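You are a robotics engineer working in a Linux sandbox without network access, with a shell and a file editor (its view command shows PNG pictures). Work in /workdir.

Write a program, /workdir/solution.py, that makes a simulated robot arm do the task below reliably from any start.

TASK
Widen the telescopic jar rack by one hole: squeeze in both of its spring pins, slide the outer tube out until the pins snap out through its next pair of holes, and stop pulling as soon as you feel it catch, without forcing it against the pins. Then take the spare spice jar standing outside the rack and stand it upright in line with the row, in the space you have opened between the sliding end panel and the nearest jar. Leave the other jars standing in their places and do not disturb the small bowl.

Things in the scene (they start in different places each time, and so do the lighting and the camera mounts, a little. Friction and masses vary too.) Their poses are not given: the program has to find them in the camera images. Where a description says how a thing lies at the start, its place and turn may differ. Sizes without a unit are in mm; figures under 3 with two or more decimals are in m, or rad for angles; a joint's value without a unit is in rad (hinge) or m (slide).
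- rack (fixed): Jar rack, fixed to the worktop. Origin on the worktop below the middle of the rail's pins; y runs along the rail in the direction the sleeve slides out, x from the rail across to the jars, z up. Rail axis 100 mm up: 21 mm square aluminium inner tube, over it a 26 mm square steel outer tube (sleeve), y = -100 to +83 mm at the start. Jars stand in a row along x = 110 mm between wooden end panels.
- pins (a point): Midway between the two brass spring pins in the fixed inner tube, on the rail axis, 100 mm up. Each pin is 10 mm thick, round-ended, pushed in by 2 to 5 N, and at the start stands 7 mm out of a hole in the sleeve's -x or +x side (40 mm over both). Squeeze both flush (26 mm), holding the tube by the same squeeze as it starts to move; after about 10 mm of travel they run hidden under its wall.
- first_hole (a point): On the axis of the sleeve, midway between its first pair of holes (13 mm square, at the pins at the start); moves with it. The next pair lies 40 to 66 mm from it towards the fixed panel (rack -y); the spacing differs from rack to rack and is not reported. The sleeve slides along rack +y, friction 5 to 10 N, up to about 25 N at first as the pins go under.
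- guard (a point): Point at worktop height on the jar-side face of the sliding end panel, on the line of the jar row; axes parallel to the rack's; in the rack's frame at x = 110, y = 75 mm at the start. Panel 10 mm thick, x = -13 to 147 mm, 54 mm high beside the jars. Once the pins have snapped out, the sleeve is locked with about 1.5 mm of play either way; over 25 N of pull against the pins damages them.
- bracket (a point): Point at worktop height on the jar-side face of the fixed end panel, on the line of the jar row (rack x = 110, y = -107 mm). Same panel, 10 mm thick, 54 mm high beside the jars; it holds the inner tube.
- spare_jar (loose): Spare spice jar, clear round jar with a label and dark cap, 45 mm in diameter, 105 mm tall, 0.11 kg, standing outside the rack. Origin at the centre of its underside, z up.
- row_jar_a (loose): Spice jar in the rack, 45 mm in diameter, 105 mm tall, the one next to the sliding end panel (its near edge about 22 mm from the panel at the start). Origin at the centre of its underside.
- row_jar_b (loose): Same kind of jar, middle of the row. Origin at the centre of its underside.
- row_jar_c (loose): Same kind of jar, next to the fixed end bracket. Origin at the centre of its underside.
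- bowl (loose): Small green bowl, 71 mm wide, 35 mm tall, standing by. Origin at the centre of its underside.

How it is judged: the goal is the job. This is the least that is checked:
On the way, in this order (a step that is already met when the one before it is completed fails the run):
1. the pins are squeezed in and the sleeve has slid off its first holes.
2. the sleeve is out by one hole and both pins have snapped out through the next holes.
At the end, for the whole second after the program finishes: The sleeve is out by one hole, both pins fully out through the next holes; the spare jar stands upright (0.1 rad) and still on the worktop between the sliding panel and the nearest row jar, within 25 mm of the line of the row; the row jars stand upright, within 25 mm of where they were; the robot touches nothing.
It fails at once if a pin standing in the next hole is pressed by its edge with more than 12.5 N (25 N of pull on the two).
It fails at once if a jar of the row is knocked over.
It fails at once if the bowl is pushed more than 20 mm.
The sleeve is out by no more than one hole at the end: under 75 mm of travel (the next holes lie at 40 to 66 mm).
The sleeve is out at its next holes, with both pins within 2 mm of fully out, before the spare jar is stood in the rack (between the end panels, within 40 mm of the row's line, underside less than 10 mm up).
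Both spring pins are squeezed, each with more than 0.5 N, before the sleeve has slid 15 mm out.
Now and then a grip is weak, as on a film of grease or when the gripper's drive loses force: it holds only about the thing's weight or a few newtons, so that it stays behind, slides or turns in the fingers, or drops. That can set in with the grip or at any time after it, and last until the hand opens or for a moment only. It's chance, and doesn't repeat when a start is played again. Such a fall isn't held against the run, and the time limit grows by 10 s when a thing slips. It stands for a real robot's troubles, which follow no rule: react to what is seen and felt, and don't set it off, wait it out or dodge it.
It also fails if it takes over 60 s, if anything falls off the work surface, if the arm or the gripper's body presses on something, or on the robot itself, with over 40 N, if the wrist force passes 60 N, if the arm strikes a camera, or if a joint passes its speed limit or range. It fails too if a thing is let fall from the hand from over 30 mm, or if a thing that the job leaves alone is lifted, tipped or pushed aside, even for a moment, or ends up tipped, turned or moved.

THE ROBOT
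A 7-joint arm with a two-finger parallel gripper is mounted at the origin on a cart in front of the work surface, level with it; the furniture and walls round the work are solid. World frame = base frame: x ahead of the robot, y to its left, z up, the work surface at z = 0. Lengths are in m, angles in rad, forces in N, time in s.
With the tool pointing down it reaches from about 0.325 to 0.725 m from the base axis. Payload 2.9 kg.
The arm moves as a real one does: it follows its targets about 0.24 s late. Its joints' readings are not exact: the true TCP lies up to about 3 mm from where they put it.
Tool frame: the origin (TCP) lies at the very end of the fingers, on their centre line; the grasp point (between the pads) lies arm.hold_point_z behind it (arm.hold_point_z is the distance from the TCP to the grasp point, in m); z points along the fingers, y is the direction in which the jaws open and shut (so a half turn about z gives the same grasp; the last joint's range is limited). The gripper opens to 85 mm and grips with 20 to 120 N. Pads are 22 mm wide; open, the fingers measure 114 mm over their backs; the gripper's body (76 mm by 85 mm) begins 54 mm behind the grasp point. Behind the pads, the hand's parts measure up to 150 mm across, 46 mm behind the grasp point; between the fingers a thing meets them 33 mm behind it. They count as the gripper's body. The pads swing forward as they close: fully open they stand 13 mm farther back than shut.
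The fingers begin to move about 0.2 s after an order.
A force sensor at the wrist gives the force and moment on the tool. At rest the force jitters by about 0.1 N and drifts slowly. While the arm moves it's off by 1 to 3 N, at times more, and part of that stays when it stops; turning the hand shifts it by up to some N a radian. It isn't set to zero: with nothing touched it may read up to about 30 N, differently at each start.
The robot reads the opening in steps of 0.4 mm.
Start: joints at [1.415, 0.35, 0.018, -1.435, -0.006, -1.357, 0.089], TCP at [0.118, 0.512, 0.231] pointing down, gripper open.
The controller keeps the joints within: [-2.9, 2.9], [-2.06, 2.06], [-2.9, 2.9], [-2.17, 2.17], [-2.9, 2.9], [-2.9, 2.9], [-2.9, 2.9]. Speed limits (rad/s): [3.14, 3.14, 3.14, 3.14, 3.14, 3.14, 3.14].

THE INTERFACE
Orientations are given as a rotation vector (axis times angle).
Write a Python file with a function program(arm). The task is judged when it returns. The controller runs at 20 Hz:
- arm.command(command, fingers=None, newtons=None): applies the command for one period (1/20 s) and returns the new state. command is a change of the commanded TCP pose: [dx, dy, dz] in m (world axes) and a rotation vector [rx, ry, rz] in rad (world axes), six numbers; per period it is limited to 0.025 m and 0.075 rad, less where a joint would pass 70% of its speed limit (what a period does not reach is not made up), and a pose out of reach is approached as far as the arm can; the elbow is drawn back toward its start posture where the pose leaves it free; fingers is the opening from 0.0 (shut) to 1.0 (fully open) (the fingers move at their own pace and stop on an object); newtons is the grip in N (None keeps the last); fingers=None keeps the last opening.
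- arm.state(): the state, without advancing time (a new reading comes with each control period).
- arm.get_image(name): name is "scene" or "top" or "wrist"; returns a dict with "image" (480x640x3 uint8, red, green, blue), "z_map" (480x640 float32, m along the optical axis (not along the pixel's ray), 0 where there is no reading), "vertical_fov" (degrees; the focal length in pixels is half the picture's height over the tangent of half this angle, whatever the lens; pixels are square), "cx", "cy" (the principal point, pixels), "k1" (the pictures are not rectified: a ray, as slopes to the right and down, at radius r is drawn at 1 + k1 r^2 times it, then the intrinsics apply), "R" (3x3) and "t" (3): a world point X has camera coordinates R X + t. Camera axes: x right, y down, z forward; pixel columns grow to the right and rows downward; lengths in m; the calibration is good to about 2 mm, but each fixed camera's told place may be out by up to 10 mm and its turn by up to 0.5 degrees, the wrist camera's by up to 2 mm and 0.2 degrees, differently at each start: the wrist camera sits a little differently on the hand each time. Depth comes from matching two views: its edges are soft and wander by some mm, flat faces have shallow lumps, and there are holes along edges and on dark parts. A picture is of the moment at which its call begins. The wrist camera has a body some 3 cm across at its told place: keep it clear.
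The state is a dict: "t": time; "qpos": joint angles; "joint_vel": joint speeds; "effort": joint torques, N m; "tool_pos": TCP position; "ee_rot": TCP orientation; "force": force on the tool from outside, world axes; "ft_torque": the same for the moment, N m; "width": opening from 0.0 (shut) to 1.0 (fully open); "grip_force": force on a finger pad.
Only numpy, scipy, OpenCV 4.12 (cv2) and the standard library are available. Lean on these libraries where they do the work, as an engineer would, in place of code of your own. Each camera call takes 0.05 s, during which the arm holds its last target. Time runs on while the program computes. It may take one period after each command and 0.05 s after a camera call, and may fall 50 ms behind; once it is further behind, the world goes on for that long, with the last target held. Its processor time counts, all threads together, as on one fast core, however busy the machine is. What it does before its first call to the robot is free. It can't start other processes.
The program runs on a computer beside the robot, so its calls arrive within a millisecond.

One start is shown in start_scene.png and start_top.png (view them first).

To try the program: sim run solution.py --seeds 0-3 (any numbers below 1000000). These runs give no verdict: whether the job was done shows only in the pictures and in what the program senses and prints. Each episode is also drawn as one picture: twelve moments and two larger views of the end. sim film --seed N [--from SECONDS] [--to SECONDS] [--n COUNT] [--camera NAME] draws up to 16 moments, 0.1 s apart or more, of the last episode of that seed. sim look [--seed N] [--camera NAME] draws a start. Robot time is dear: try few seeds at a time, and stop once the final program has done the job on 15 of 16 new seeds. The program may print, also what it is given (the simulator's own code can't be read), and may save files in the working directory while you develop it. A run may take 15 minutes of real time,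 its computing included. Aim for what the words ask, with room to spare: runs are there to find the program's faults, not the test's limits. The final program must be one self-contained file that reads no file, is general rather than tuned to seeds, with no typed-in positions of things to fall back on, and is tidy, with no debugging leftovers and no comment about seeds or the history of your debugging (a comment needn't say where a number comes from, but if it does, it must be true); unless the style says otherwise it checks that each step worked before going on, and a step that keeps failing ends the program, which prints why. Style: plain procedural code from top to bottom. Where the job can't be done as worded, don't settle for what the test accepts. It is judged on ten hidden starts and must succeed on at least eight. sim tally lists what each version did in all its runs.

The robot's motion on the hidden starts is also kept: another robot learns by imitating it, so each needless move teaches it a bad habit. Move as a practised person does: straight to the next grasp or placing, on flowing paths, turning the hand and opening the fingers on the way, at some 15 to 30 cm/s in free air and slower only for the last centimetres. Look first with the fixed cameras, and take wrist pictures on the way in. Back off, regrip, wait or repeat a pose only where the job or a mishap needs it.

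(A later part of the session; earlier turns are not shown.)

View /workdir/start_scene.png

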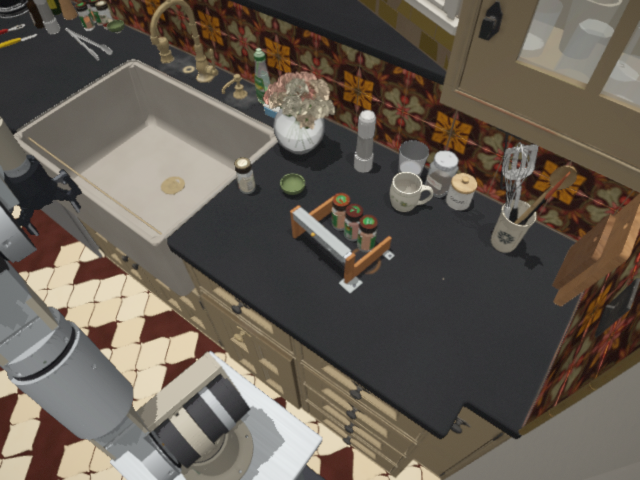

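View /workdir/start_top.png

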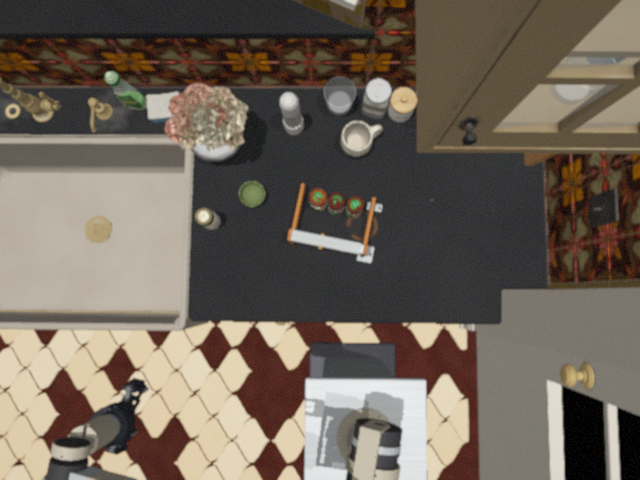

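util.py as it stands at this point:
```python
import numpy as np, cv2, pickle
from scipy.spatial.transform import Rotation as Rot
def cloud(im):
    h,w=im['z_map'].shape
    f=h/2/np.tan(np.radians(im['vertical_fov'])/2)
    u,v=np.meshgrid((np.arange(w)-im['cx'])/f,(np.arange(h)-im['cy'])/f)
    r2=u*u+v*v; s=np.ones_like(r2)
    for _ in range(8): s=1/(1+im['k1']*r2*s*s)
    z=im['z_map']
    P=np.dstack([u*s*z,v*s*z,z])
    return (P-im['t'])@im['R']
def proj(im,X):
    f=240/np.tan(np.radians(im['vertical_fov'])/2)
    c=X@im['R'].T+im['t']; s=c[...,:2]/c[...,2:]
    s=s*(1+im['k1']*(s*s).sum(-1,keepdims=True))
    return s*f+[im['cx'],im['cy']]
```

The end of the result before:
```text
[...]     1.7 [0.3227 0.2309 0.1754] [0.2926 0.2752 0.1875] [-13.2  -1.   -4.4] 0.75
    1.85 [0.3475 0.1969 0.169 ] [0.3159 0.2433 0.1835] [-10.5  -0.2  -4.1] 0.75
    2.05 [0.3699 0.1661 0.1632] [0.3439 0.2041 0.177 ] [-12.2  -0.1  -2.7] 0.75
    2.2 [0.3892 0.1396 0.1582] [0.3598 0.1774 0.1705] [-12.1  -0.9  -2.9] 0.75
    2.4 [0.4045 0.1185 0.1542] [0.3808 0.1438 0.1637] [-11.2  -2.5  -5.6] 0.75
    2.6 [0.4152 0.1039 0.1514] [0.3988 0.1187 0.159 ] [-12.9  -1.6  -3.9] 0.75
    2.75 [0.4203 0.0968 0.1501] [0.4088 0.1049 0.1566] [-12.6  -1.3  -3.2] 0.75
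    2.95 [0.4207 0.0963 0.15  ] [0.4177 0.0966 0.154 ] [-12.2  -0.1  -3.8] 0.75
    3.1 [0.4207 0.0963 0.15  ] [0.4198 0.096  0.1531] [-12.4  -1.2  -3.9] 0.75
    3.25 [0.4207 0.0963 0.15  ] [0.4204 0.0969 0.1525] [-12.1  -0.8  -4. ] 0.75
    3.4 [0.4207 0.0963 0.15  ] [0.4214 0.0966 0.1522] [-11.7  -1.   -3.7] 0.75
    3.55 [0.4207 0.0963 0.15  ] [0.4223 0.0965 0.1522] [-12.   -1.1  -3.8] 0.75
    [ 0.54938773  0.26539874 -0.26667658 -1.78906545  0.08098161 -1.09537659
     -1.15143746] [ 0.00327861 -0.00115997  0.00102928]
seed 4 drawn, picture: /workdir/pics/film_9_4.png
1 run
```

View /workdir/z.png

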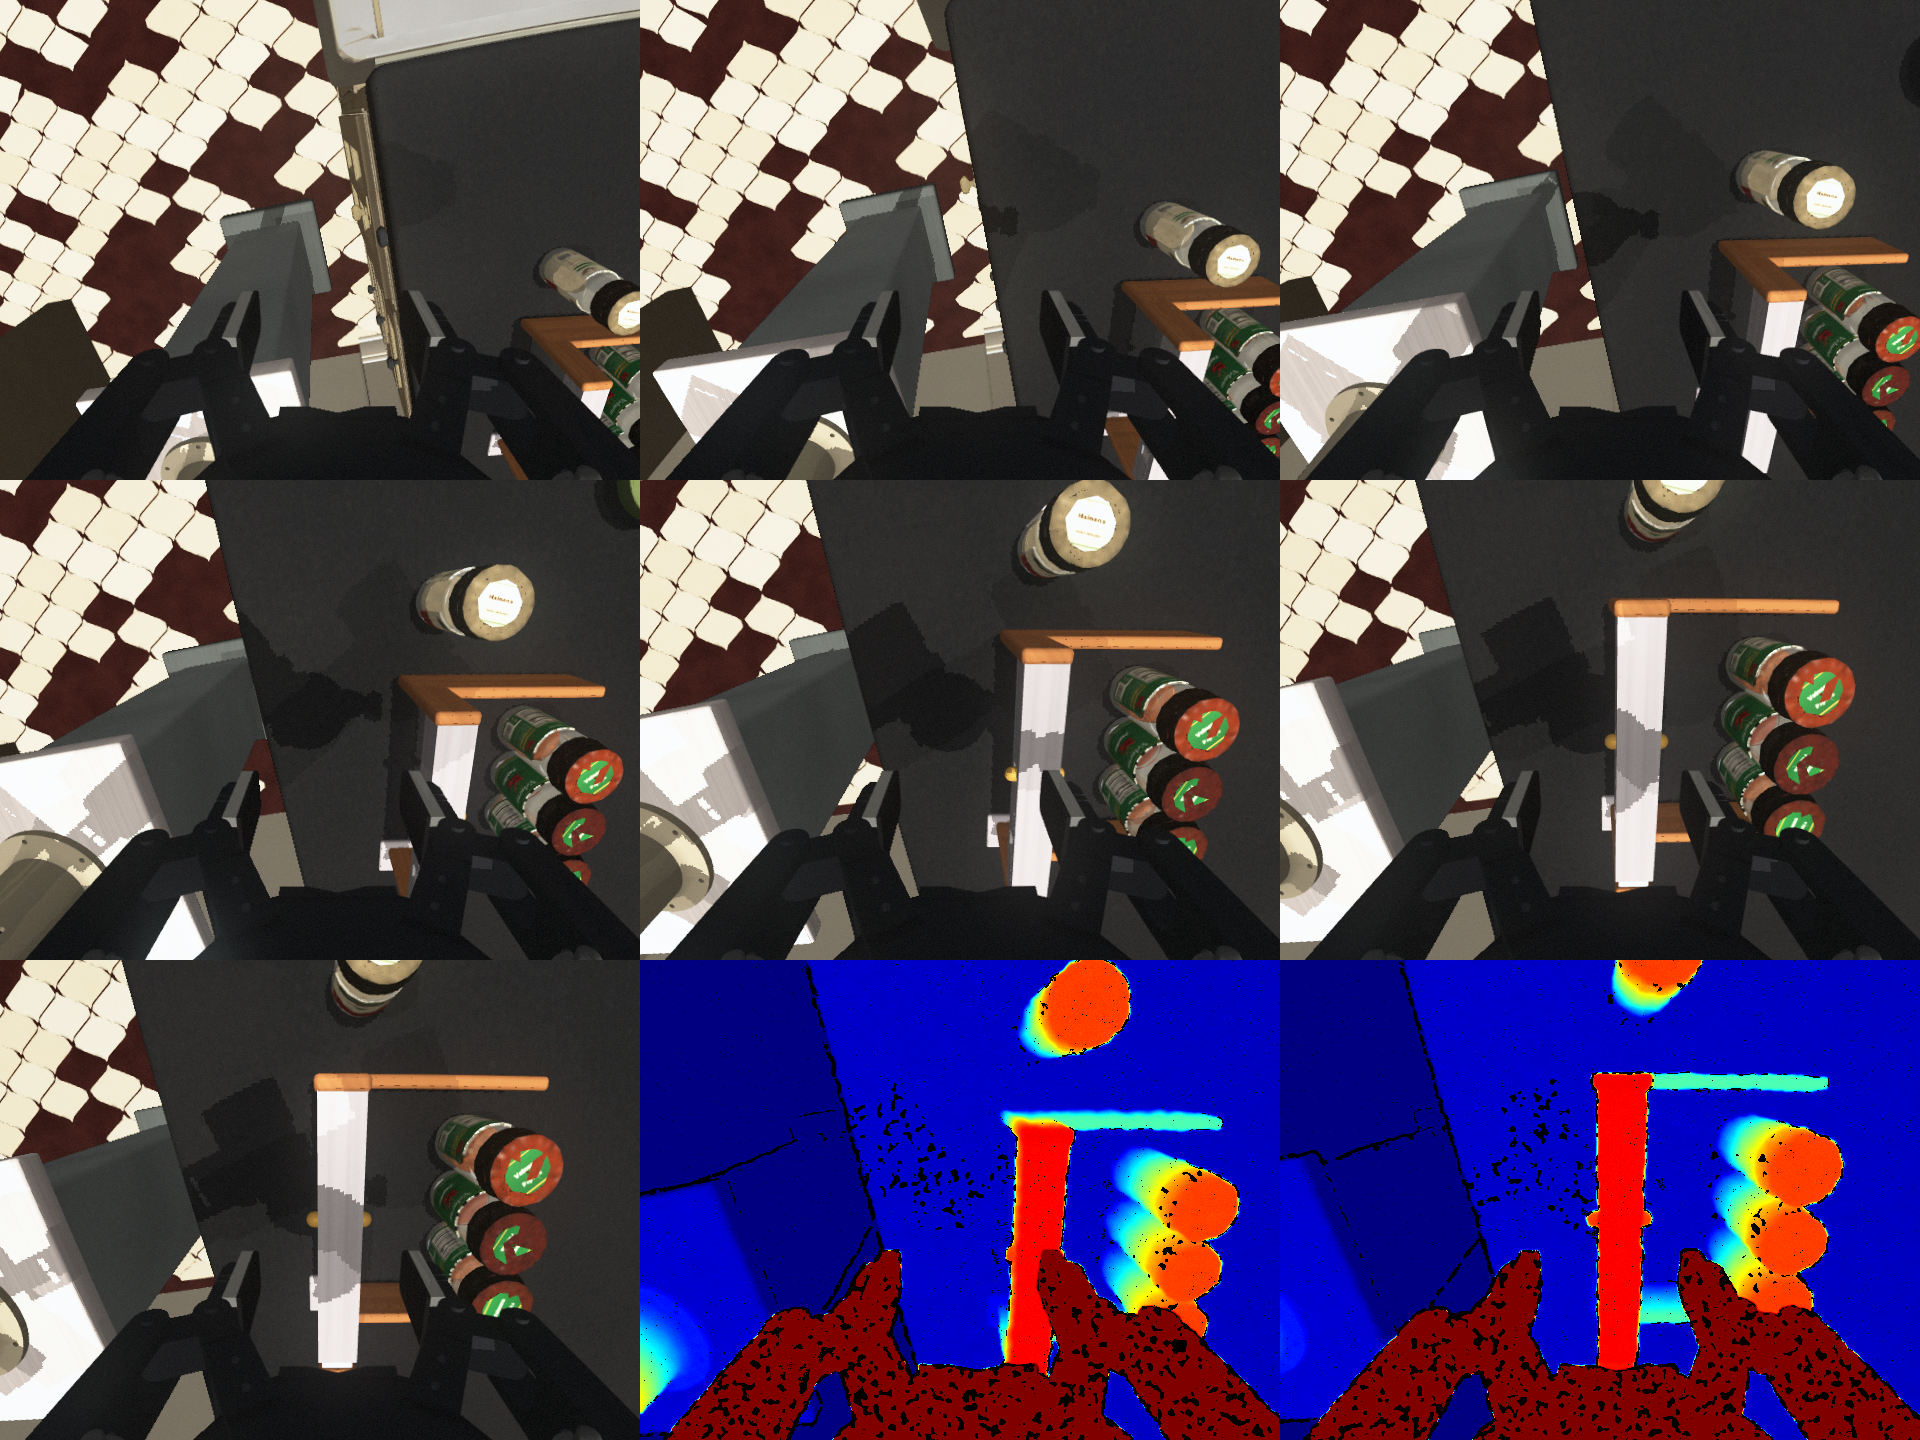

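```bash
cd /workdir; cat > v4.py <<'E'
from util import *
ims,o,x,y=pickle.load(open('data/w0.pkl','rb'))
T=[]
for k in (4,5,6):
    im=ims[k][1];P=cloud(im);q=(P[...,:2]-o)@np.c_[x,y]
    m=(abs(q[...,0])<.02)&(abs(q[...,1])<.06)&(abs(P[...,2]-.113)<.008)
    zt=np.median(P[m,2]);print(zt,np.median(P[(abs(P[...,2])<.01)&(P[...,0]>.35),2]), ims[k][0]['tool_pos'])
    s=ims[k][0];Rt=Rot.from_rotvec(s['ee_rot']).as_matrix();print(Rt.T@(-im['R'].T@im['t']-s['tool_pos']))
    gx,gy=np.meshgrid(np.arange(-.05,.05,.00025),np.arange(.11,-.12,-.00025))
    for z in(zt,zt-.013):
        X=np.dstack([o+gx[...,None]*x+gy[...,None]*y,gx*0+z]);uv=proj(im,X).astype('f4')
        a=cv2.remap(im['image'],uv,None,cv2.INTER_LINEAR);T.append(a[:,40:360,::-1])
    hsv=cv2.cvtColor(im['image'],cv2.COLOR_RGB2HSV)
print(hsv[259,304:322],hsv[259,360:374],hsv[110:135:2,340],hsv[340,380],hsv[110:135:2,450])
cv2.imwrite('z.png',np.hstack(T))
E
python3 v4.py | tr -s ' \n' ' '
```

View /workdir/z.png

```text
0.11259849719010791 -0.0004920934192763006 [0.38993128 0.13122337 0.1612666 ] [ 0.08483929 -0.00522469 -0.14307362] 0.11270656505711185 -0.00044564916286577057 [0.4118591 0.10146551 0.15596742] [ 0.08483988 -0.00522348 -0.14307607] 0.11276866837106722 -0.0004043121185367406 [0.42231151 0.09645439 0.15215582] [ 0.08483932 -0.00522468 -0.14307483] [[ 0 0 36] [ 20 22 35] [ 17 146 82] [ 18 165 127] [ 18 162 140] [ 18 169 145] [ 18 162 156] [ 18 165 156] [ 18 166 163] [ 18 168 172] [ 19 163 178] [ 19 163 180] [ 19 165 179] [ 19 133 169] [ 7 17 138] [ 3 17 136] [ 3 17 134] [ 0 17 137]] [[ 4 13 137] [ 10 17 137] [ 3 20 138] [ 19 143 169] [ 19 164 177] [ 19 167 169] [ 18 162 165] [ 18 163 158] [ 18 165 156] [ 18 162 145] [ 18 159 135] [ 18 138 96] [ 30 16 49] [ 30 11 45]] [[ 15 10 50] [ 11 59 61] [ 12 159 186] [ 13 158 204] [ 14 149 238] [ 15 145 242] [ 15 147 243] [ 15 145 243] [ 15 146 243] [ 12 156 181] [ 13 140 211] [ 15 2 250] [ 30 1 249]] [ 12 151 88] [[ 9 35 51] [ 8 40 51] [ 12 135 83] [ 14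 162 192] [ 13 162 216] [ 13 162 220] [ 14 162 222] [ 13 165 218] [ 12 166 144] [ 12 160 147] [ 6 40 32] [ 10 19 41] [ 5 31 49]]
```

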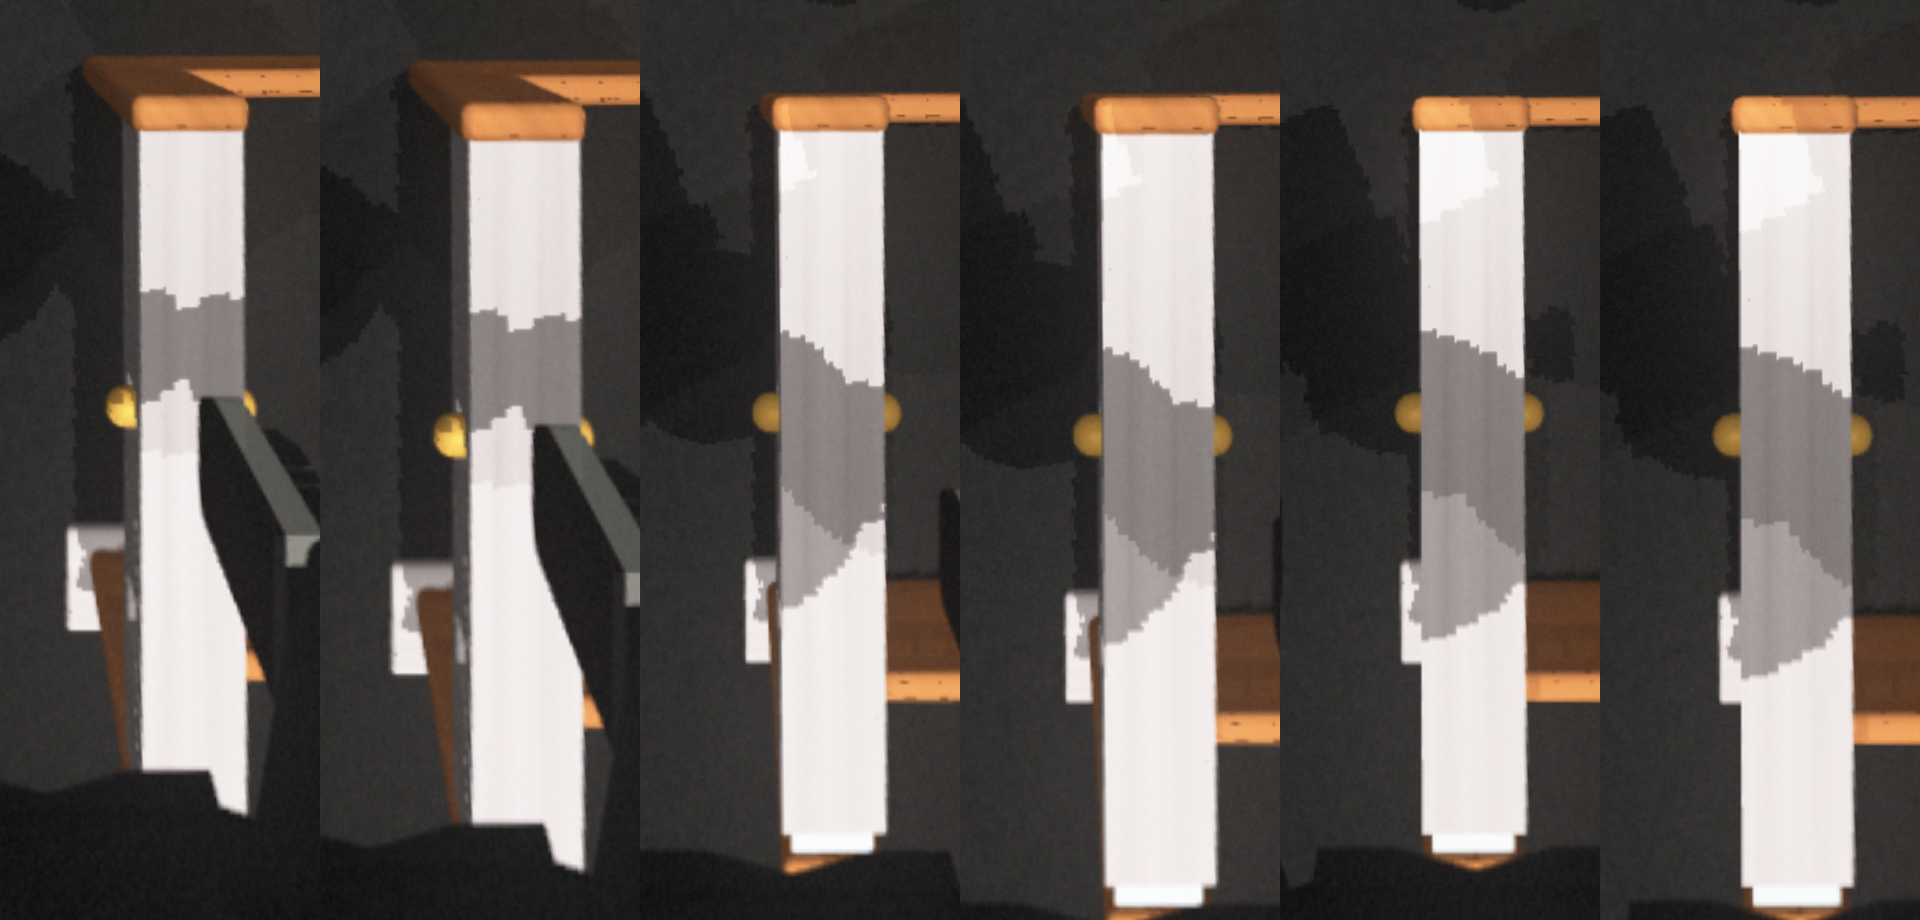

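```bash
cd /workdir; cat > base.py <<'E'
import cv2
import numpy as np
from scipy import ndimage
from scipy.spatial.transform import Rotation

DT = 0.05
UP = np.array([0.0, 0.0, 1.0])
RAIL_Z=.1;RAIL_TOP=.113
CELL=.0005

def plan_view(pic, origin, axes, x_span, y_span, z):
    x, y = np.meshgrid(np.arange(*x_span, CELL), np.arange(*y_span, CELL))
    turn = pic["R"] @ axes
    seen = x[..., None] * turn[:, 0] + y[..., None] * turn[:, 1] + pic["R"] @ (origin + z * UP) + pic["t"]
    slope = seen[..., :2] / seen[..., 2:]
    slope *= 1 + pic["k1"] * np.minimum((slope ** 2).sum(-1, keepdims=True), 3)
    pixels = (slope * 240/np.tan(np.radians(pic['vertical_fov'])/2) + [pic["cx"], pic["cy"]]).astype(np.float32)
    hsv = cv2.cvtColor(cv2.remap(pic["image"], pixels, None, cv2.INTER_LINEAR), cv2.COLOR_RGB2HSV)
    depth = cv2.remap(pic["z_map"], pixels, None, cv2.INTER_NEAREST)
    above = (-pic["R"].T @ pic["t"])[2] - origin[2] - z
    relief = np.where(depth > 0, above * (1 - depth / seen[..., 2]), np.nan)
    return x, y, hsv, relief

def largest_patch(mask):
    labels, count = ndimage.label(mask)
    return labels == 1 + np.argmax(np.bincount(labels.ravel())[1:]) if count else mask

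def fit_rail(pic, origin, axes):
    x, y, hsv, relief = plan_view(pic, origin, axes, (-0.05, 0.05), (-0.06, 0.18), RAIL_TOP)
    level = largest_patch(np.abs(relief) < 0.006)
    grey = hsv[..., 1] < 80
    near = cv2.dilate(level.astype(np.uint8), np.ones((17, 17), np.uint8)) > 0
    steel = largest_patch(near & grey & (hsv[..., 2] > 0.42 * np.percentile(hsv[level, 2], 80)))
    rows = np.abs(steel.sum(1) * CELL - 0.026) < 0.002
    middle = (x * steel).sum(1)[rows] / steel.sum(1)[rows]
    dx, dy, x0, y0 = cv2.fitLine(np.float32(np.c_[middle, y[rows, 0]]), cv2.DIST_L1, 0, 1e-5, 1e-4).ravel()
    end = y[steel.sum(1) * CELL > 0.013, 0].max()
    print('rows',rows.sum(),dx/dy,x0-y0*dx/dy,end,np.median(relief[level]))
    origin = origin + axes @ [x0 - y0 * dx / dy, end-.0765, np.median(relief[level])]
    return origin, Rotation.from_rotvec(-np.arctan(dx / dy) * UP).as_matrix() @ axes

def step(arm, hand, pos, rot=None, fingers=None, newtons=None):
    rot = hand["rot"] if rot is None else rot
    change = np.r_[pos - hand["pos"], (rot * hand["rot"].inv()).as_rotvec()]
    hand.update(pos=np.array(pos), rot=rot)
    return arm.command(change, fingers, newtons)

def path(start,legs,blend=11):
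    pts=[start]
    for p,v in legs:
        n=max(1,int(np.ceil(np.linalg.norm(p-pts[-1])/v/DT)))
        pts+=list(np.linspace(pts[-1],p,n+1)[1:])
    w=np.hanning(blend+2)[1:-1]
    return ndimage.convolve1d(np.pad(pts,((blend//2,blend//2),(0,0)),'edge'),w/w.sum(),axis=0,mode='nearest')[1:]
E
cat > rec.py <<'E'

_program=program
def program(arm):
    import pickle,time,traceback
    L=[];I=[]
    class A:
        hold_point_z=arm.hold_point_z
        def state(s): return arm.state()
        def command(s,c,fingers=None,newtons=None):
            r=arm.command(c,fingers,newtons);L.append((np.array(c),fingers,newtons,r));return r
        def get_image(s,n):
            st=arm.state();r=arm.get_image(n);I.append((n,st,r));return r
    try: _program(A())
    except Exception: traceback.print_exc(file=__import__('sys').stdout)
    finally:
        name='data/r_%d.pkl'%(abs(int(I[0][2]['t'][0]*1e7))%100000)
        pickle.dump((L,I),open(name,'wb'));print(name)
E
(cat util.py base.py; sed -n '2,/return o,x,y/p' p1.py; cat <<'E'
def program(arm):
    top=arm.get_image('top');o,x,y=coarse(top)
    o=np.r_[o,0];A=np.c_[np.r_[x,0],np.r_[y,0],UP]
    s=arm.state();hand=dict(pos=s['tool_pos'].copy(),rot=Rot.from_rotvec(s['ee_rot']))
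    def go(P,A,**k):
        R0=hand['rot'];rv=(Rot.from_matrix(np.c_[A[:,1],A[:,0],-UP])*R0.inv()).as_rotvec()
        for i,p in enumerate(P):
            u=(i+1)/len(P);s=step(arm,hand,p,Rot.from_rotvec(rv*u*u*(3-2*u))*R0,**k)
        return s
    go(path(hand['pos'],[(o+.15*UP,.28)]),A,fingers=.75)
    o,A=fit_rail(arm.get_image('wrist'),o,A)
    g=o+A@[0,-.002,.084]
    go(path(hand['pos'],[(g+.04*UP,.12),(g,.1)]),A)
    for i in range(6): s=step(arm,hand,hand['pos'])
    f0=s['force']
    def pr(s): print('%.2f'%s['t'],((hand['pos']-g)@A*1e3).round(1),((s['tool_pos']-g)@A*1e3).round(1),((s['force']-f0)@A).round(1),round(s['width']*85,1),round(s['grip_force'],1))
    arm.get_image('wrist')
    for i in range(18): pr(step(arm,hand,hand['pos'],fingers=0,newtons=60))
    arm.get_image('wrist')
    for i in range(160):
        s=step(arm,hand,hand['pos']+A[:,1]*.0005);pr(s)
        d=(s['tool_pos']-g)@A[:,1];f=-(s['force']-f0)@A[:,1]
        if f>35 or (d>.03 and f>16):break
    for i in range(12): pr(step(arm,hand,hand['pos']-A[:,1]*(.003 if i==0 else 0)))
    arm.get_image('wrist')
    for i in range(12): pr(step(arm,hand,hand['pos'],fingers=.75))
    arm.get_image('wrist')
    go(path(hand['pos'],[(hand['pos']+.07*UP,.15)]),A)
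    arm.get_image('wrist');arm.get_image('top');arm.get_image('scene')
E
cat rec.py) > e2.py; sim run e2.py --seeds 0
```

```text
seed 0: ran (16.9 s)
  peaks (forces smoothed over 0.04 s; joint_speed as a share of its limit): {'wrist_N': 20.76, 'joint_speed': 0.25}
  printed:
    rows 220 0.008140343 -0.005971556 0.07600000000000012 0.0016102281657491154
    4.25 [-0.  0.  0.] [ 0.2 -0.4  2.4] [ 0.3 -0.   0.3] 63.8 0.0
    4.30 [-0.  0.  0.] [ 0.2 -0.5  2.2] [0.3 0.1 0.2] 63.8 0.0
    4.35 [-0.  0.  0.] [ 0.2 -0.6  2. ] [ 0.3 -0.1 -0.1] 63.8 0.0
    4.40 [-0.  0.  0.] [ 0.2 -0.7  1.8] [-0.2  0.2  0.1] 63.8 0.0
    4.45 [-0.  0.  0.] [ 0.1 -0.8  1.6] [ 0.2  0.3 -0.4] 58.0 0.0
    4.50 [-0.  0.  0.] [ 0.1 -0.8  1.3] [ 0.3  0.1 -0.2] 50.8 0.0
    4.55 [-0.  0.  0.] [ 0.  -0.9  1.1] [ 0.4  0.4 -0.1] 43.2 0.0
    4.60 [-0.  0.  0.] [ 0.2 -0.9  1.2] [0.1 0.4 3.9] 35.7 2.0
    4.65 [-0.  0.  0.] [ 0.5 -0.9  1.9] [0.2 0.1 4.8] 28.1 3.0
    4.70 [-0.  0.  0.] [ 0.1 -1.   2.3] [ 0.1 -0.2  4.4] 24.9 62.6
    4.75 [-0.  0.  0.] [ 0.1 -1.   2.3] [ 0.7 -0.2  2.9] 24.9 62.0
    4.80 [-0.  0.  0.] [ 0.1 -1.   2.3] [0.9 0.2 2. ] 24.9 61.9
    4.85 [-0.  0.  0.] [ 0.1 -1.   2.3] [ 1.  -0.1  1.5] 24.9 61.8
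    4.90 [-0.  0.  0.] [ 0.1 -1.   2.3] [1.1 0.3 1. ] 24.9 61.7
    4.95 [-0.  0.  0.] [ 0.1 -1.   2.3] [1.2 0.2 0.4] 24.9 61.6
    5.00 [-0.  0.  0.] [ 0.1 -1.   2.3] [1.1 0.1 0. ] 24.9 61.5
    5.05 [-0.  0.  0.] [ 0.1 -1.   2.3] [ 1.1 -0.1 -0.5] 24.9 61.5
    5.10 [-0.  0.  0.] [ 0.1 -1.   2.3] [ 1.3 -0.1 -1.3] 24.9 61.4
    5.20 [0.  0.5 0. ] [ 0.1 -1.   2.3] [ 1.3 -0.2 -2.4] 24.9 61.3
    5.25 [0. 1. 0.] [ 0.1 -1.   2.3] [ 1.4 -0.6 -2.7] 24.9 61.2
    5.30 [0.  1.5 0. ] [ 0.1 -1.   2.3] [ 1.6 -0.5 -3.3] 24.9 61.1
    5.35 [0. 2. 0.] [ 0.1 -1.   2.3] [ 1.5 -1.  -3.2] 24.9 61.1
    5.40 [0.  2.5 0. ] [ 0.1 -1.   2.3] [ 1.3 -1.8 -4.4] 24.9 61.2
    5.45 [0. 3. 0.] [ 0.1 -1.   2.3] [ 1.6 -3.  -4.6] 24.9 61.2
    5.50 [0.  3.5 0. ] [ 0.1 -1.   2.3] [ 1.7 -4.  -5.6] 24.9 61.1
    5.55 [0. 4. 0.] [ 0.1 -1.   2.3] [ 1.  -4.7 -5. ] 24.9 61.1
    5.60 [0.  4.5 0. ] [ 0.1 -1.   2.3] [ 0.4 -5.4 -5.8] 24.9 61.0
    5.65 [0. 5. 0.] [ 0.1 -1.   2.4] [ 0.2 -4.9 -6.3] 24.9 61.0
    5.70 [0.  5.5 0. ] [ 0.1 -1.   2.4] [ 0.1 -4.9 -7.1] 24.9 60.9
    5.75 [0. 6. 0.] [ 0.1 -1.   2.4] [ 0.2 -4.9 -7.6] 24.9 60.8
    5.80 [0.  6.5 0. ] [ 0.1 -1.   2.4] [-0.3 -5.7 -7.2] 24.9 60.9
    5.85 [0. 7. 0.] [ 0.1 -0.9  2.4] [-1.4 -6.7 -6.8] 24.9 60.9
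    5.90 [0.  7.5 0. ] [ 0.1 -0.9  2.4] [-2.6 -7.6 -6. ] 24.9 61.0
    5.95 [0. 8. 0.] [ 0.2 -0.9  2.4] [-3.4 -8.2 -5.6] 24.9 61.0
    6.00 [0.  8.5 0. ] [ 0.2 -0.9  2.4] [-4.4 -8.7 -5. ] 24.9 61.1
    6.05 [0. 9. 0.] [ 0.2 -0.9  2.3] [-4.7 -9.3 -4.2] 24.9 61.0
    6.10 [0.  9.5 0. ] [ 0.2 -0.8  2.3] [-5.1 -9.8 -3.7] 24.9 61.1
    6.15 [ 0. 10.  0.] [ 0.2 -0.8  2.3] [ -4.8 -11.   -4.3] 24.9 61.1
    6.20 [ 0.  10.5  0. ] [ 0.2 -0.8  2.3] [ -5.  -11.7  -3.7] 24.9 61.3
    6.25 [ 0. 11.  0.] [ 0.2 -0.7  2.3] [ -5.2 -12.5  -3.6] 24.9 61.4
    6.30 [ 0.  11.5  0. ] [ 0.2 -0.7  2.3] [ -5.2 -13.3  -3.3] 24.9 61.4
    6.35 [ 0. 12.  0.] [ 0.2 -0.6  2.3] [ -5.2 -13.5  -3. ] 24.9 61.4
    6.40 [ 0.  12.5  0. ] [ 0.2 -0.4  2.3] [ -5.1 -14.   -3.1] 24.9 61.4
    6.45 [ 0. 13.  0.] [ 0.2 -0.1  2.3] [ -5.  -13.9  -2.6] 24.9 61.4
    6.50 [ 0.  13.5  0. ] [0.2 0.3 2.3] [ -4.9 -14.   -2.3] 24.9 61.4
    6.55 [ 0. 14.  0.] [0.2 0.7 2.3] [ -4.6 -14.5  -1.9] 24.9 61.3
    6.60 [ 0.  14.5  0. ] [0.2 1.1 2.3] [ -4.2 -14.3  -1.4] 24.9 61.4
    6.65 [ 0. 15.  0.] [0.2 1.5 2.3] [ -3.7 -14.1  -1.3] 24.9 61.3
    6.70 [ 0.  15.5  0. ] [0.2 1.7 2.3] [ -3.7 -14.7  -0.4] 24.9 61.2
    6.75 [ 0. 16.  0.] [0.2 1.8 2.3] [ -3.6 -15.4  -0.7] 24.9 61.1
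    6.80 [ 0.  16.5  0. ] [0.2 1.9 2.3] [ -3.7 -16.2  -0.4] 24.9 61.0
    6.85 [ 0. 17.  0.] [0.2 2.  2.3] [ -3.3 -16.8  -0. ] 24.9 61.1
    6.90 [ 0.  17.5  0. ] [0.2 2.1 2.3] [ -3.9 -17.6   0.4] 24.9 61.2
    6.95 [ 0. 18.  0.] [0.2 2.2 2.3] [ -3.7 -17.8   0.6] 24.9 61.2
    7.00 [ 0.  18.5  0. ] [0.2 2.6 2.3] [ -3.4 -16.4   1. ] 24.9 61.3
    7.05 [ 0. 19.  0.] [0.1 4.5 2.3] [ -0.7 -11.5   1.5] 24.9 61.2
    7.10 [ 0.  19.5  0. ] [0.1 6.6 2.3] [ 2.4 -6.6  2.4] 24.9 61.3
    7.15 [ 0. 20.  0.] [0.1 7.4 2.3] [ 1.9 -7.6  1.8] 24.9 61.5
    7.20 [ 0.  20.5  0. ] [0.1 7.9 2.3] [ 2.1 -7.8  1.2] 24.9 61.4
    7.25 [ 0. 21.  0.] [0.1 8.5 2.3] [ 2.4 -7.6  0.2] 24.9 61.2
    7.30 [ 0.  21.5  0. ] [0.1 9.  2.3] [ 2.7 -7.4 -0.2] 24.9 61.2
    7.35 [ 0. 22.  0.] [0.1 9.4 2.3] [ 2.9 -7.7  0.3] 24.9 61.1
    7.40 [ 0.  22.5  0. ] [0.2 9.8 2.3] [ 2.4 -7.9  0.1] 24.9 61.0
    7.45 [ 0. 23.  0.] [ 0.2 10.3  2.3] [ 2.4 -7.7 -0.5] 24.9 61.0
    7.50 [ 0.  23.5  0. ] [ 0.2 10.7  2.3] [ 2.5 -8.1 -0.8] 24.9 60.9
    7.55 [ 0. 24.  0.] [ 0.2 11.1  2.3] [ 2.7 -7.8 -1.1] 24.9 60.9
    7.60 [ 0.  24.5  0. ] [ 0.2 11.6  2.3] [ 2.4 -7.8 -1.7] 24.9 60.8
    7.65 [ 0. 25.  0.] [ 0.2 12.   2.3] [ 2.3 -8.1 -2. ] 24.9 60.8
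    7.70 [ 0.  25.5  0. ] [ 0.2 12.4  2.3] [ 2.3 -7.7 -2.5] 24.9 60.8
    7.75 [ 0. 26.  0.] [ 0.2 12.8  2.3] [ 2.  -7.7 -2.7] 24.9 60.7
    7.80 [ 0.  26.5  0. ] [ 0.2 13.2  2.3] [ 2.5 -7.4 -3.1] 24.9 60.6
    7.85 [ 0. 27.  0.] [ 0.2 13.6  2.3] [ 2.5 -7.8 -3.5] 24.9 60.6
    7.90 [ 0.  27.5  0. ] [ 0.2 14.   2.3] [ 2.4 -7.5 -4. ] 24.9 60.5
    7.95 [ 0. 28.  0.] [ 0.2 14.6  2.3] [ 2.8 -7.7 -4.9] 24.9 60.4
    8.00 [ 0.  28.5  0. ] [ 0.2 15.   2.3] [ 2.9 -8.  -5.9] 24.9 60.3
    8.05 [ 0. 29.  0.] [ 0.2 15.5  2.4] [ 3.3 -7.5 -7.1] 24.9 60.2
    8.10 [ 0.  29.5  0. ] [ 0.2 16.   2.4] [ 3.9 -7.6 -7.3] 24.9 60.0
    8.15 [ 0. 30.  0.] [ 0.2 16.5  2.4] [ 3.7 -8.  -8.5] 24.9 59.9
    8.20 [ 0.  30.5  0. ] [ 0.2 16.9  2.4] [ 4.1 -7.8 -9.5] 24.9 59.8
    8.25 [ 0. 31.  0.] [ 0.2 17.4  2.4] [  4.8  -8.2 -10.2] 24.9 59.7
    8.30 [ 0.  31.5  0. ] [ 0.2 17.8  2.4] [  5.3  -8.  -11.4] 24.9 59.6
    8.35 [ 0. 32.  0.] [ 0.2 18.3  2.4] [  5.   -8.5 -11.8] 24.9 59.6
    8.40 [ 0.  32.5  0. ] [ 0.2 18.8  2.4] [  5.4  -8.3 -12.8] 24.9 59.6
    8.45 [ 0. 33.  0.] [ 0.2 19.3  2.4] [  5.1  -8.1 -13.4] 24.9 59.7
    8.50 [ 0.  33.5  0. ] [ 0.2 19.8  2.4] [  5.7  -7.9 -14.4] 24.9 59.7
    8.55 [ 0. 34.  0.] [ 0.2 20.3  2.4] [  5.8  -8.1 -15.3] 24.9 59.8
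    8.60 [ 0.  34.5  0. ] [ 0.2 20.8  2.5] [  6.   -8.2 -16. ] 24.9 59.8
    8.65 [ 0. 35.  0.] [ 0.2 21.3  2.5] [  6.1  -8.8 -17. ] 24.9 59.9
    8.70 [ 0.  35.5  0. ] [ 0.3 21.8  2.5] [  6.2  -8.3 -17.2] 24.9 59.9
    8.75 [ 0. 36.  0.] [ 0.3 22.3  2.5] [  6.5  -7.9 -18.1] 24.9 60.0
    8.80 [ 0.  36.5  0. ] [ 0.3 22.8  2.5] [  6.1  -7.9 -17.1] 24.9 60.1
    8.85 [ 0. 37.  0.] [ 0.3 23.3  2.5] [  5.5  -7.8 -17.4] 24.9 60.3
    8.90 [ 0.  37.5  0. ] [ 0.3 23.8  2.5] [  5.6  -8.2 -17.2] 24.9 60.4
    8.95 [ 0. 38.  0.] [ 0.3 24.3  2.5] [  5.   -8.3 -17.1] 24.9 60.4
    9.00 [ 0.  38.5  0. ] [ 0.3 24.8  2.5] [  5.6  -8.4 -16.7] 24.9 60.5
    9.05 [ 0. 39.  0.] [ 0.3 25.3  2.5] [  5.3  -8.6 -16.9] 24.9 60.5
    9.10 [ 0.  39.5  0. ] [ 0.3 25.8  2.5] [  5.3  -8.1 -16.9] 24.9 60.5
    9.15 [ 0. 40.  0.] [ 0.3 26.3  2.5] [  5.5  -8.2 -16.5] 24.9 60.5
    9.20 [ 0.  40.5  0. ] [ 0.3 26.8  2.5] [  5.6  -8.2 -16.9] 24.9 60.5
    9.25 [ 0. 41.  0.] [ 0.3 27.3  2.5] [  5.4  -8.1 -16.7] 24.9 60.5
    9.30 [ 0.  41.5  0. ] [ 0.3 27.7  2.5] [  5.5  -8.3 -16.8] 24.9 60.5
    9.35 [ 0. 42.  0.] [ 0.3 28.2  2.5] [  5.7  -8.  -16.7] 24.9 60.5
    9.40 [ 0.  42.5  0. ] [ 0.3 28.7  2.5] [  5.3  -8.1 -16.4] 24.9 60.5
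    9.45 [ 0. 43.  0.] [ 0.3 29.2  2.5] [  5.4  -8.  -16.5] 24.9 60.5
    9.50 [ 0.  43.5  0. ] [ 0.3 29.7  2.5] [  5.1  -8.1 -16.7] 24.9 60.5
    9.55 [ 0. 44.  0.] [ 0.3 30.2  2.5] [  5.5  -8.  -16.8] 24.9 60.5
    9.60 [ 0.  44.5  0. ] [ 0.3 30.7  2.5] [  5.8  -8.3 -16. ] 24.9 60.5
    9.65 [ 0. 45.  0.] [ 0.3 31.2  2.5] [  5.6  -8.5 -16.3] 24.9 60.5
    9.70 [ 0.  45.5  0. ] [ 0.3 31.7  2.5] [  5.3  -8.1 -16.5] 24.9 60.5
    9.75 [ 0. 46.  0.] [ 0.3 32.3  2.5] [  5.2  -8.2 -16.5] 24.9 60.5
    9.80 [ 0.  46.5  0. ] [ 0.3 33.   2.5] [  5.3  -7.3 -16.6] 24.9 60.4
    9.85 [ 0. 47.  0.] [ 0.3 33.5  2.5] [  5.5  -7.8 -16.2] 24.9 60.3
    9.90 [ 0.  47.5  0. ] [ 0.3 33.8  2.5] [  4.9  -8.1 -16.5] 24.9 60.5
    9.95 [ 0. 48.  0.] [ 0.3 34.1  2.5] [  5.   -8.1 -16.2] 24.9 60.5
    10.00 [ 0.  48.5  0. ] [ 0.3 34.6  2.5] [  5.1  -8.  -16.3] 24.9 60.5
    10.05 [ 0. 49.  0.] [ 0.3 35.1  2.5] [  4.8  -8.  -16.4] 24.9 60.5
    10.10 [ 0.  49.5  0. ] [ 0.3 35.6  2.5] [  5.2  -8.2 -16. ] 24.9 60.5
    10.15 [ 0. 50.  0.] [ 0.3 36.1  2.5] [  5.   -7.7 -16.4] 24.9 60.5
    10.20 [ 0.  50.5  0. ] [ 0.3 36.6  2.5] [  4.8  -8.  -16.2] 24.9 60.5
    10.25 [ 0. 51.  0.] [ 0.3 37.1  2.5] [  4.3  -8.1 -15.8] 24.9 60.5
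    10.30 [ 0.  51.5  0. ] [ 0.3 37.6  2.5] [  5.1  -8.4 -15.8] 24.9 60.5
    10.35 [ 0. 52.  0.] [ 0.3 38.1  2.5] [  5.   -8.6 -16.2] 24.9 60.5
    10.40 [ 0.  52.5  0. ] [ 0.3 38.6  2.5] [  4.6  -8.  -15.8] 24.9 60.5
    10.45 [ 0. 53.  0.] [ 0.3 39.1  2.5] [  4.7  -7.8 -16.2] 24.9 60.5
    10.50 [ 0.  53.5  0. ] [ 0.3 39.6  2.5] [  4.9  -8.1 -15.5] 24.9 60.5
    10.55 [ 0. 54.  0.] [ 0.3 40.1  2.5] [  5.   -8.  -15.7] 24.9 60.5
    10.60 [ 0.  54.5  0. ] [ 0.3 40.6  2.5] [  5.1  -8.1 -15.5] 24.9 60.5
    10.65 [ 0. 55.  0.] [ 0.3 41.1  2.5] [  5.   -8.2 -15.4] 24.9 60.5
    10.70 [ 0.  55.5  0. ] [ 0.3 41.6  2.5] [  5.2  -8.2 -15.3] 24.9 60.6
    10.75 [ 0. 56.  0.] [ 0.4 42.1  2.5] [  4.5  -8.4 -15.3] 24.9 60.6
    10.80 [ 0.  56.5  0. ] [ 0.4 42.6  2.5] [  4.3  -8.6 -15.6] 24.9 60.6
    10.85 [ 0. 57.  0.] [ 0.4 43.1  2.5] [  4.4  -8.4 -15.8] 24.9 60.6
    10.90 [ 0.  57.5  0. ] [ 0.4 43.6  2.5] [  4.8  -8.1 -15.4] 24.9 60.6
    10.95 [ 0. 58.  0.] [ 0.4 44.   2.5] [  4.8  -8.2 -15.6] 24.9 60.6
    11.00 [ 0.  58.5  0. ] [ 0.4 44.5  2.5] [  4.8  -8.  -15.9] 24.9 60.6
    11.05 [ 0. 59.  0.] [ 0.4 45.   2.5] [  4.9  -7.8 -15.5] 24.9 60.6
    11.10 [ 0.  59.5  0. ] [ 0.4 45.5  2.5] [  4.5  -8.6 -15.7] 24.9 60.6
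    11.15 [ 0. 60.  0.] [ 0.4 46.   2.5] [  4.1  -8.1 -15.9] 24.9 60.6
    11.20 [ 0.  60.5  0. ] [ 0.4 46.5  2.5] [  4.   -7.9 -15.8] 24.9 60.6
    11.25 [ 0. 61.  0.] [ 0.4 47.   2.5] [  4.3  -8.  -15.5] 24.9 60.6
    11.30 [ 0.  61.5  0. ] [ 0.4 47.5  2.5] [  4.   -8.5 -15.3] 24.9 60.6
    11.35 [ 0. 62.  0.] [ 0.4 48.   2.5] [  3.9  -8.3 -15.5] 24.9 60.6
    11.40 [ 0.  62.5  0. ] [ 0.4 48.5  2.5] [  4.1  -8.4 -15.4] 24.9 60.6
    11.45 [ 0. 63.  0.] [ 0.4 49.   2.5] [  4.   -8.3 -15.9] 24.9 60.6
    11.50 [ 0.  63.5  0. ] [ 0.4 49.5  2.5] [  4.   -8.1 -16.2] 24.9 60.6
    11.55 [ 0. 64.  0.] [ 0.4 50.   2.5] [  4.1  -7.9 -15.3] 24.9 60.6
    11.60 [ 0.  64.5  0. ] [ 0.4 50.5  2.5] [  3.8  -8.1 -15.3] 24.9 60.6
    11.65 [ 0. 65.  0.] [ 0.4 51.   2.5] [  4.1  -7.9 -14.7] 24.9 60.6
    11.70 [ 0.  65.5  0. ] [ 0.4 51.5  2.5] [  3.9  -8.4 -15.1] 24.9 60.6
    11.75 [ 0. 66.  0.] [ 0.4 52.   2.5] [  4.4  -8.6 -15. ] 24.9 60.6
    11.80 [ 0.  66.5  0. ] [ 0.4 52.5  2.5] [  4.1  -8.  -14.9] 24.9 60.6
    11.85 [ 0. 67.  0.] [ 0.4 53.   2.5] [  3.9  -8.3 -14.8] 24.9 60.6
    11.90 [ 0.  67.5  0. ] [ 0.4 53.7  2.5] [  4.5  -7.6 -15.3] 24.9 60.7
    11.95 [ 0. 68.  0.] [ 0.4 54.6  2.5] [  5.3  -6.4 -16. ] 24.9 60.3
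    12.00 [ 0.  68.5  0. ] [ 0.4 56.3  2.5] [  5.7  -5.6 -15.5] 24.9 60.4
    12.05 [ 0. 69.  0.] [ 0.4 59.1  2.5] [  5.5  -4.1 -15.1] 24.9 60.9
    12.10 [ 0.  69.5  0. ] [ 0.4 59.1  2.5] [  5.5  -4.8 -16.4] 24.9 60.9
    12.15 [ 0. 70.  0.] [ 0.4 59.1  2.5] [  5.3  -4.2 -15.9] 24.9 60.9
    12.20 [ 0.  70.5  0. ] [ 0.4 59.1  2.5] [  5.6  -5.3 -15.9] 24.9 60.8
    12.25 [ 0. 71.  0.] [ 0.4 59.1  2.5] [  5.3  -5.1 -16.1] 24.9 60.9
    12.30 [ 0.  71.5  0. ] [ 0.4 59.1  2.5] [  4.6  -5.8 -16.1] 24.9 60.9
    12.35 [ 0. 72.  0.] [ 0.4 59.2  2.5] [  4.7  -6.1 -15.7] 24.9 60.9
    12.40 [ 0.  72.5  0. ] [ 0.4 59.7  2.5] [  4.   -6.1 -15.7] 24.9 61.0
    12.45 [ 0. 73.  0.] [ 0.4 60.3  2.5] [  4.1  -6.1 -15.2] 24.9 60.9
    12.50 [ 0.  73.5  0. ] [ 0.4 60.7  2.5] [  4.4  -5.7 -15.5] 24.9 60.9
    12.55 [ 0. 74.  0.] [ 0.5 61.2  2.5] [  4.3  -5.8 -15.1] 24.9 60.9
    12.60 [ 0.  74.5  0. ] [ 0.5 61.5  2.5] [  4.7  -6.9 -14.7] 24.9 60.9
    12.65 [ 0. 75.  0.] [ 0.4 61.5  2.5] [  4.1  -7.7 -14.6] 24.9 61.1
    12.70 [ 0.  75.5  0. ] [ 0.4 61.5  2.5] [  3.8  -8.7 -14.5] 24.9 61.1
    12.75 [ 0. 76.  0.] [ 0.4 61.5  2.5] [  3.2  -9.6 -13.8] 24.9 61.1
    12.80 [ 0.  76.5  0. ] [ 0.4 61.5  2.5] [  3.1 -10.1 -13.5] 24.9 61.2
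    12.85 [ 0. 77.  0.] [ 0.4 61.5  2.5] [  2.7 -11.1 -13.2] 24.9 61.2
    12.90 [ 0.  77.5  0. ] [ 0.4 61.5  2.5] [  2.6 -11.7 -12.8] 24.9 61.3
    12.95 [ 0. 78.  0.] [ 0.4 61.5  2.5] [  2.2 -12.8 -12.5] 24.9 61.3
    13.00 [ 0.  78.5  0. ] [ 0.4 61.5  2.5] [  2.1 -13.7 -12.2] 24.9 61.4
    13.05 [ 0. 79.  0.] [ 0.4 61.5  2.5] [  1.8 -14.5 -11.7] 24.9 61.4
    13.10 [ 0.  79.5  0. ] [ 0.4 61.5  2.5] [  1.5 -15.  -11.6] 24.9 61.5
    13.15 [ 0. 80.  0.] [ 0.4 61.5  2.4] [  1.4 -16.1 -11. ] 24.9 61.5
    13.20 [ 0. 77.  0.] [ 0.4 61.5  2.4] [  0.9 -16.7 -10.4] 24.9 61.6
    13.25 [ 0. 77.  0.] [ 0.4 61.5  2.4] [  0.6 -17.4 -10. ] 24.9 61.6
    13.30 [ 0. 77.  0.] [ 0.4 61.5  2.4] [  0.7 -17.4 -10.7] 24.9 61.6
    13.35 [ 0. 77.  0.] [ 0.4 61.5  2.4] [  0.7 -17.2 -10.2] 24.9 61.6
    13.40 [ 0. 77.  0.] [ 0.4 61.5  2.4] [  0.6 -17.2 -10.3] 24.9 61.6
    13.45 [ 0. 77.  0.] [ 0.4 61.5  2.4] [  0.4 -17.1 -10.2] 24.9 61.6
    13.50 [ 0. 77.  0.] [ 0.4 61.5  2.4] [  0.6 -17.2 -10.4] 24.9 61.6
    13.55 [ 0. 77.  0.] [ 0.4 61.5  2.4] [  0.6 -17.2 -10.4] 24.9 61.5
    13.60 [ 0. 77.  0.] [ 0.4 61.5  2.4] [  0.5 -17.3 -10.3] 24.9 61.5
    13.65 [ 0. 77.  0.] [ 0.4 61.5  2.4] [  0.6 -17.  -10.4] 24.9 61.5
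    13.70 [ 0. 77.  0.] [ 0.4 61.5  2.4] [  0.7 -17.1 -10.4] 24.9 61.5
    13.75 [ 0. 77.  0.] [ 0.4 61.5  2.4] [  0.4 -17.2 -10.3] 24.9 61.5
    13.85 [ 0. 77.  0.] [ 0.4 61.5  2.4] [  0.7 -17.2 -10.4] 24.9 61.5
    13.90 [ 0. 77.  0.] [ 0.4 61.5  2.4] [  0.6 -17.3 -10.2] 24.9 61.5
    13.95 [ 0. 77.  0.] [ 0.4 61.5  2.4] [  0.5 -17.1 -10.3] 24.9 61.5
    14.00 [ 0. 77.  0.] [ 0.4 61.5  2.4] [  0.7 -17.1 -10.4] 24.9 61.5
    14.05 [ 0. 77.  0.] [ 0.5 67.4  3.5] [ 0.9 -1.5  0.9] 30.6 0.0
    14.10 [ 0. 77.  0.] [ 0.1 75.4  3.5] [3.8 0.7 0.5] 38.2 0.0
    14.15 [ 0. 77.  0.] [-2.7 79.9  4.3] [-3.3  5.8  1.2] 45.4 0.0
    14.20 [ 0. 77.  0.] [-1.  80.1  4.1] [ 2.2 -0.1 -0.4] 53.0 0.0
    14.25 [ 0. 77.  0.] [-0.9 78.5  4.5] [-1.9 -0.9  1. ] 60.2 0.0
    14.30 [ 0. 77.  0.] [ 0.  77.5  4.4] [0.1 0.2 0.3] 63.8 0.0
    14.35 [ 0. 77.  0.] [ 0.7 76.7  4.1] [ 0.9 -1.2  0.2] 63.8 0.0
    14.40 [ 0. 77.  0.] [ 0.4 77.3  3.8] [ 0.4 -0.  -0.3] 63.8 0.0
    data/r_27515.pkl
seed 0 drawn, picture: /workdir/pics/film_10_0.png
1 run
```

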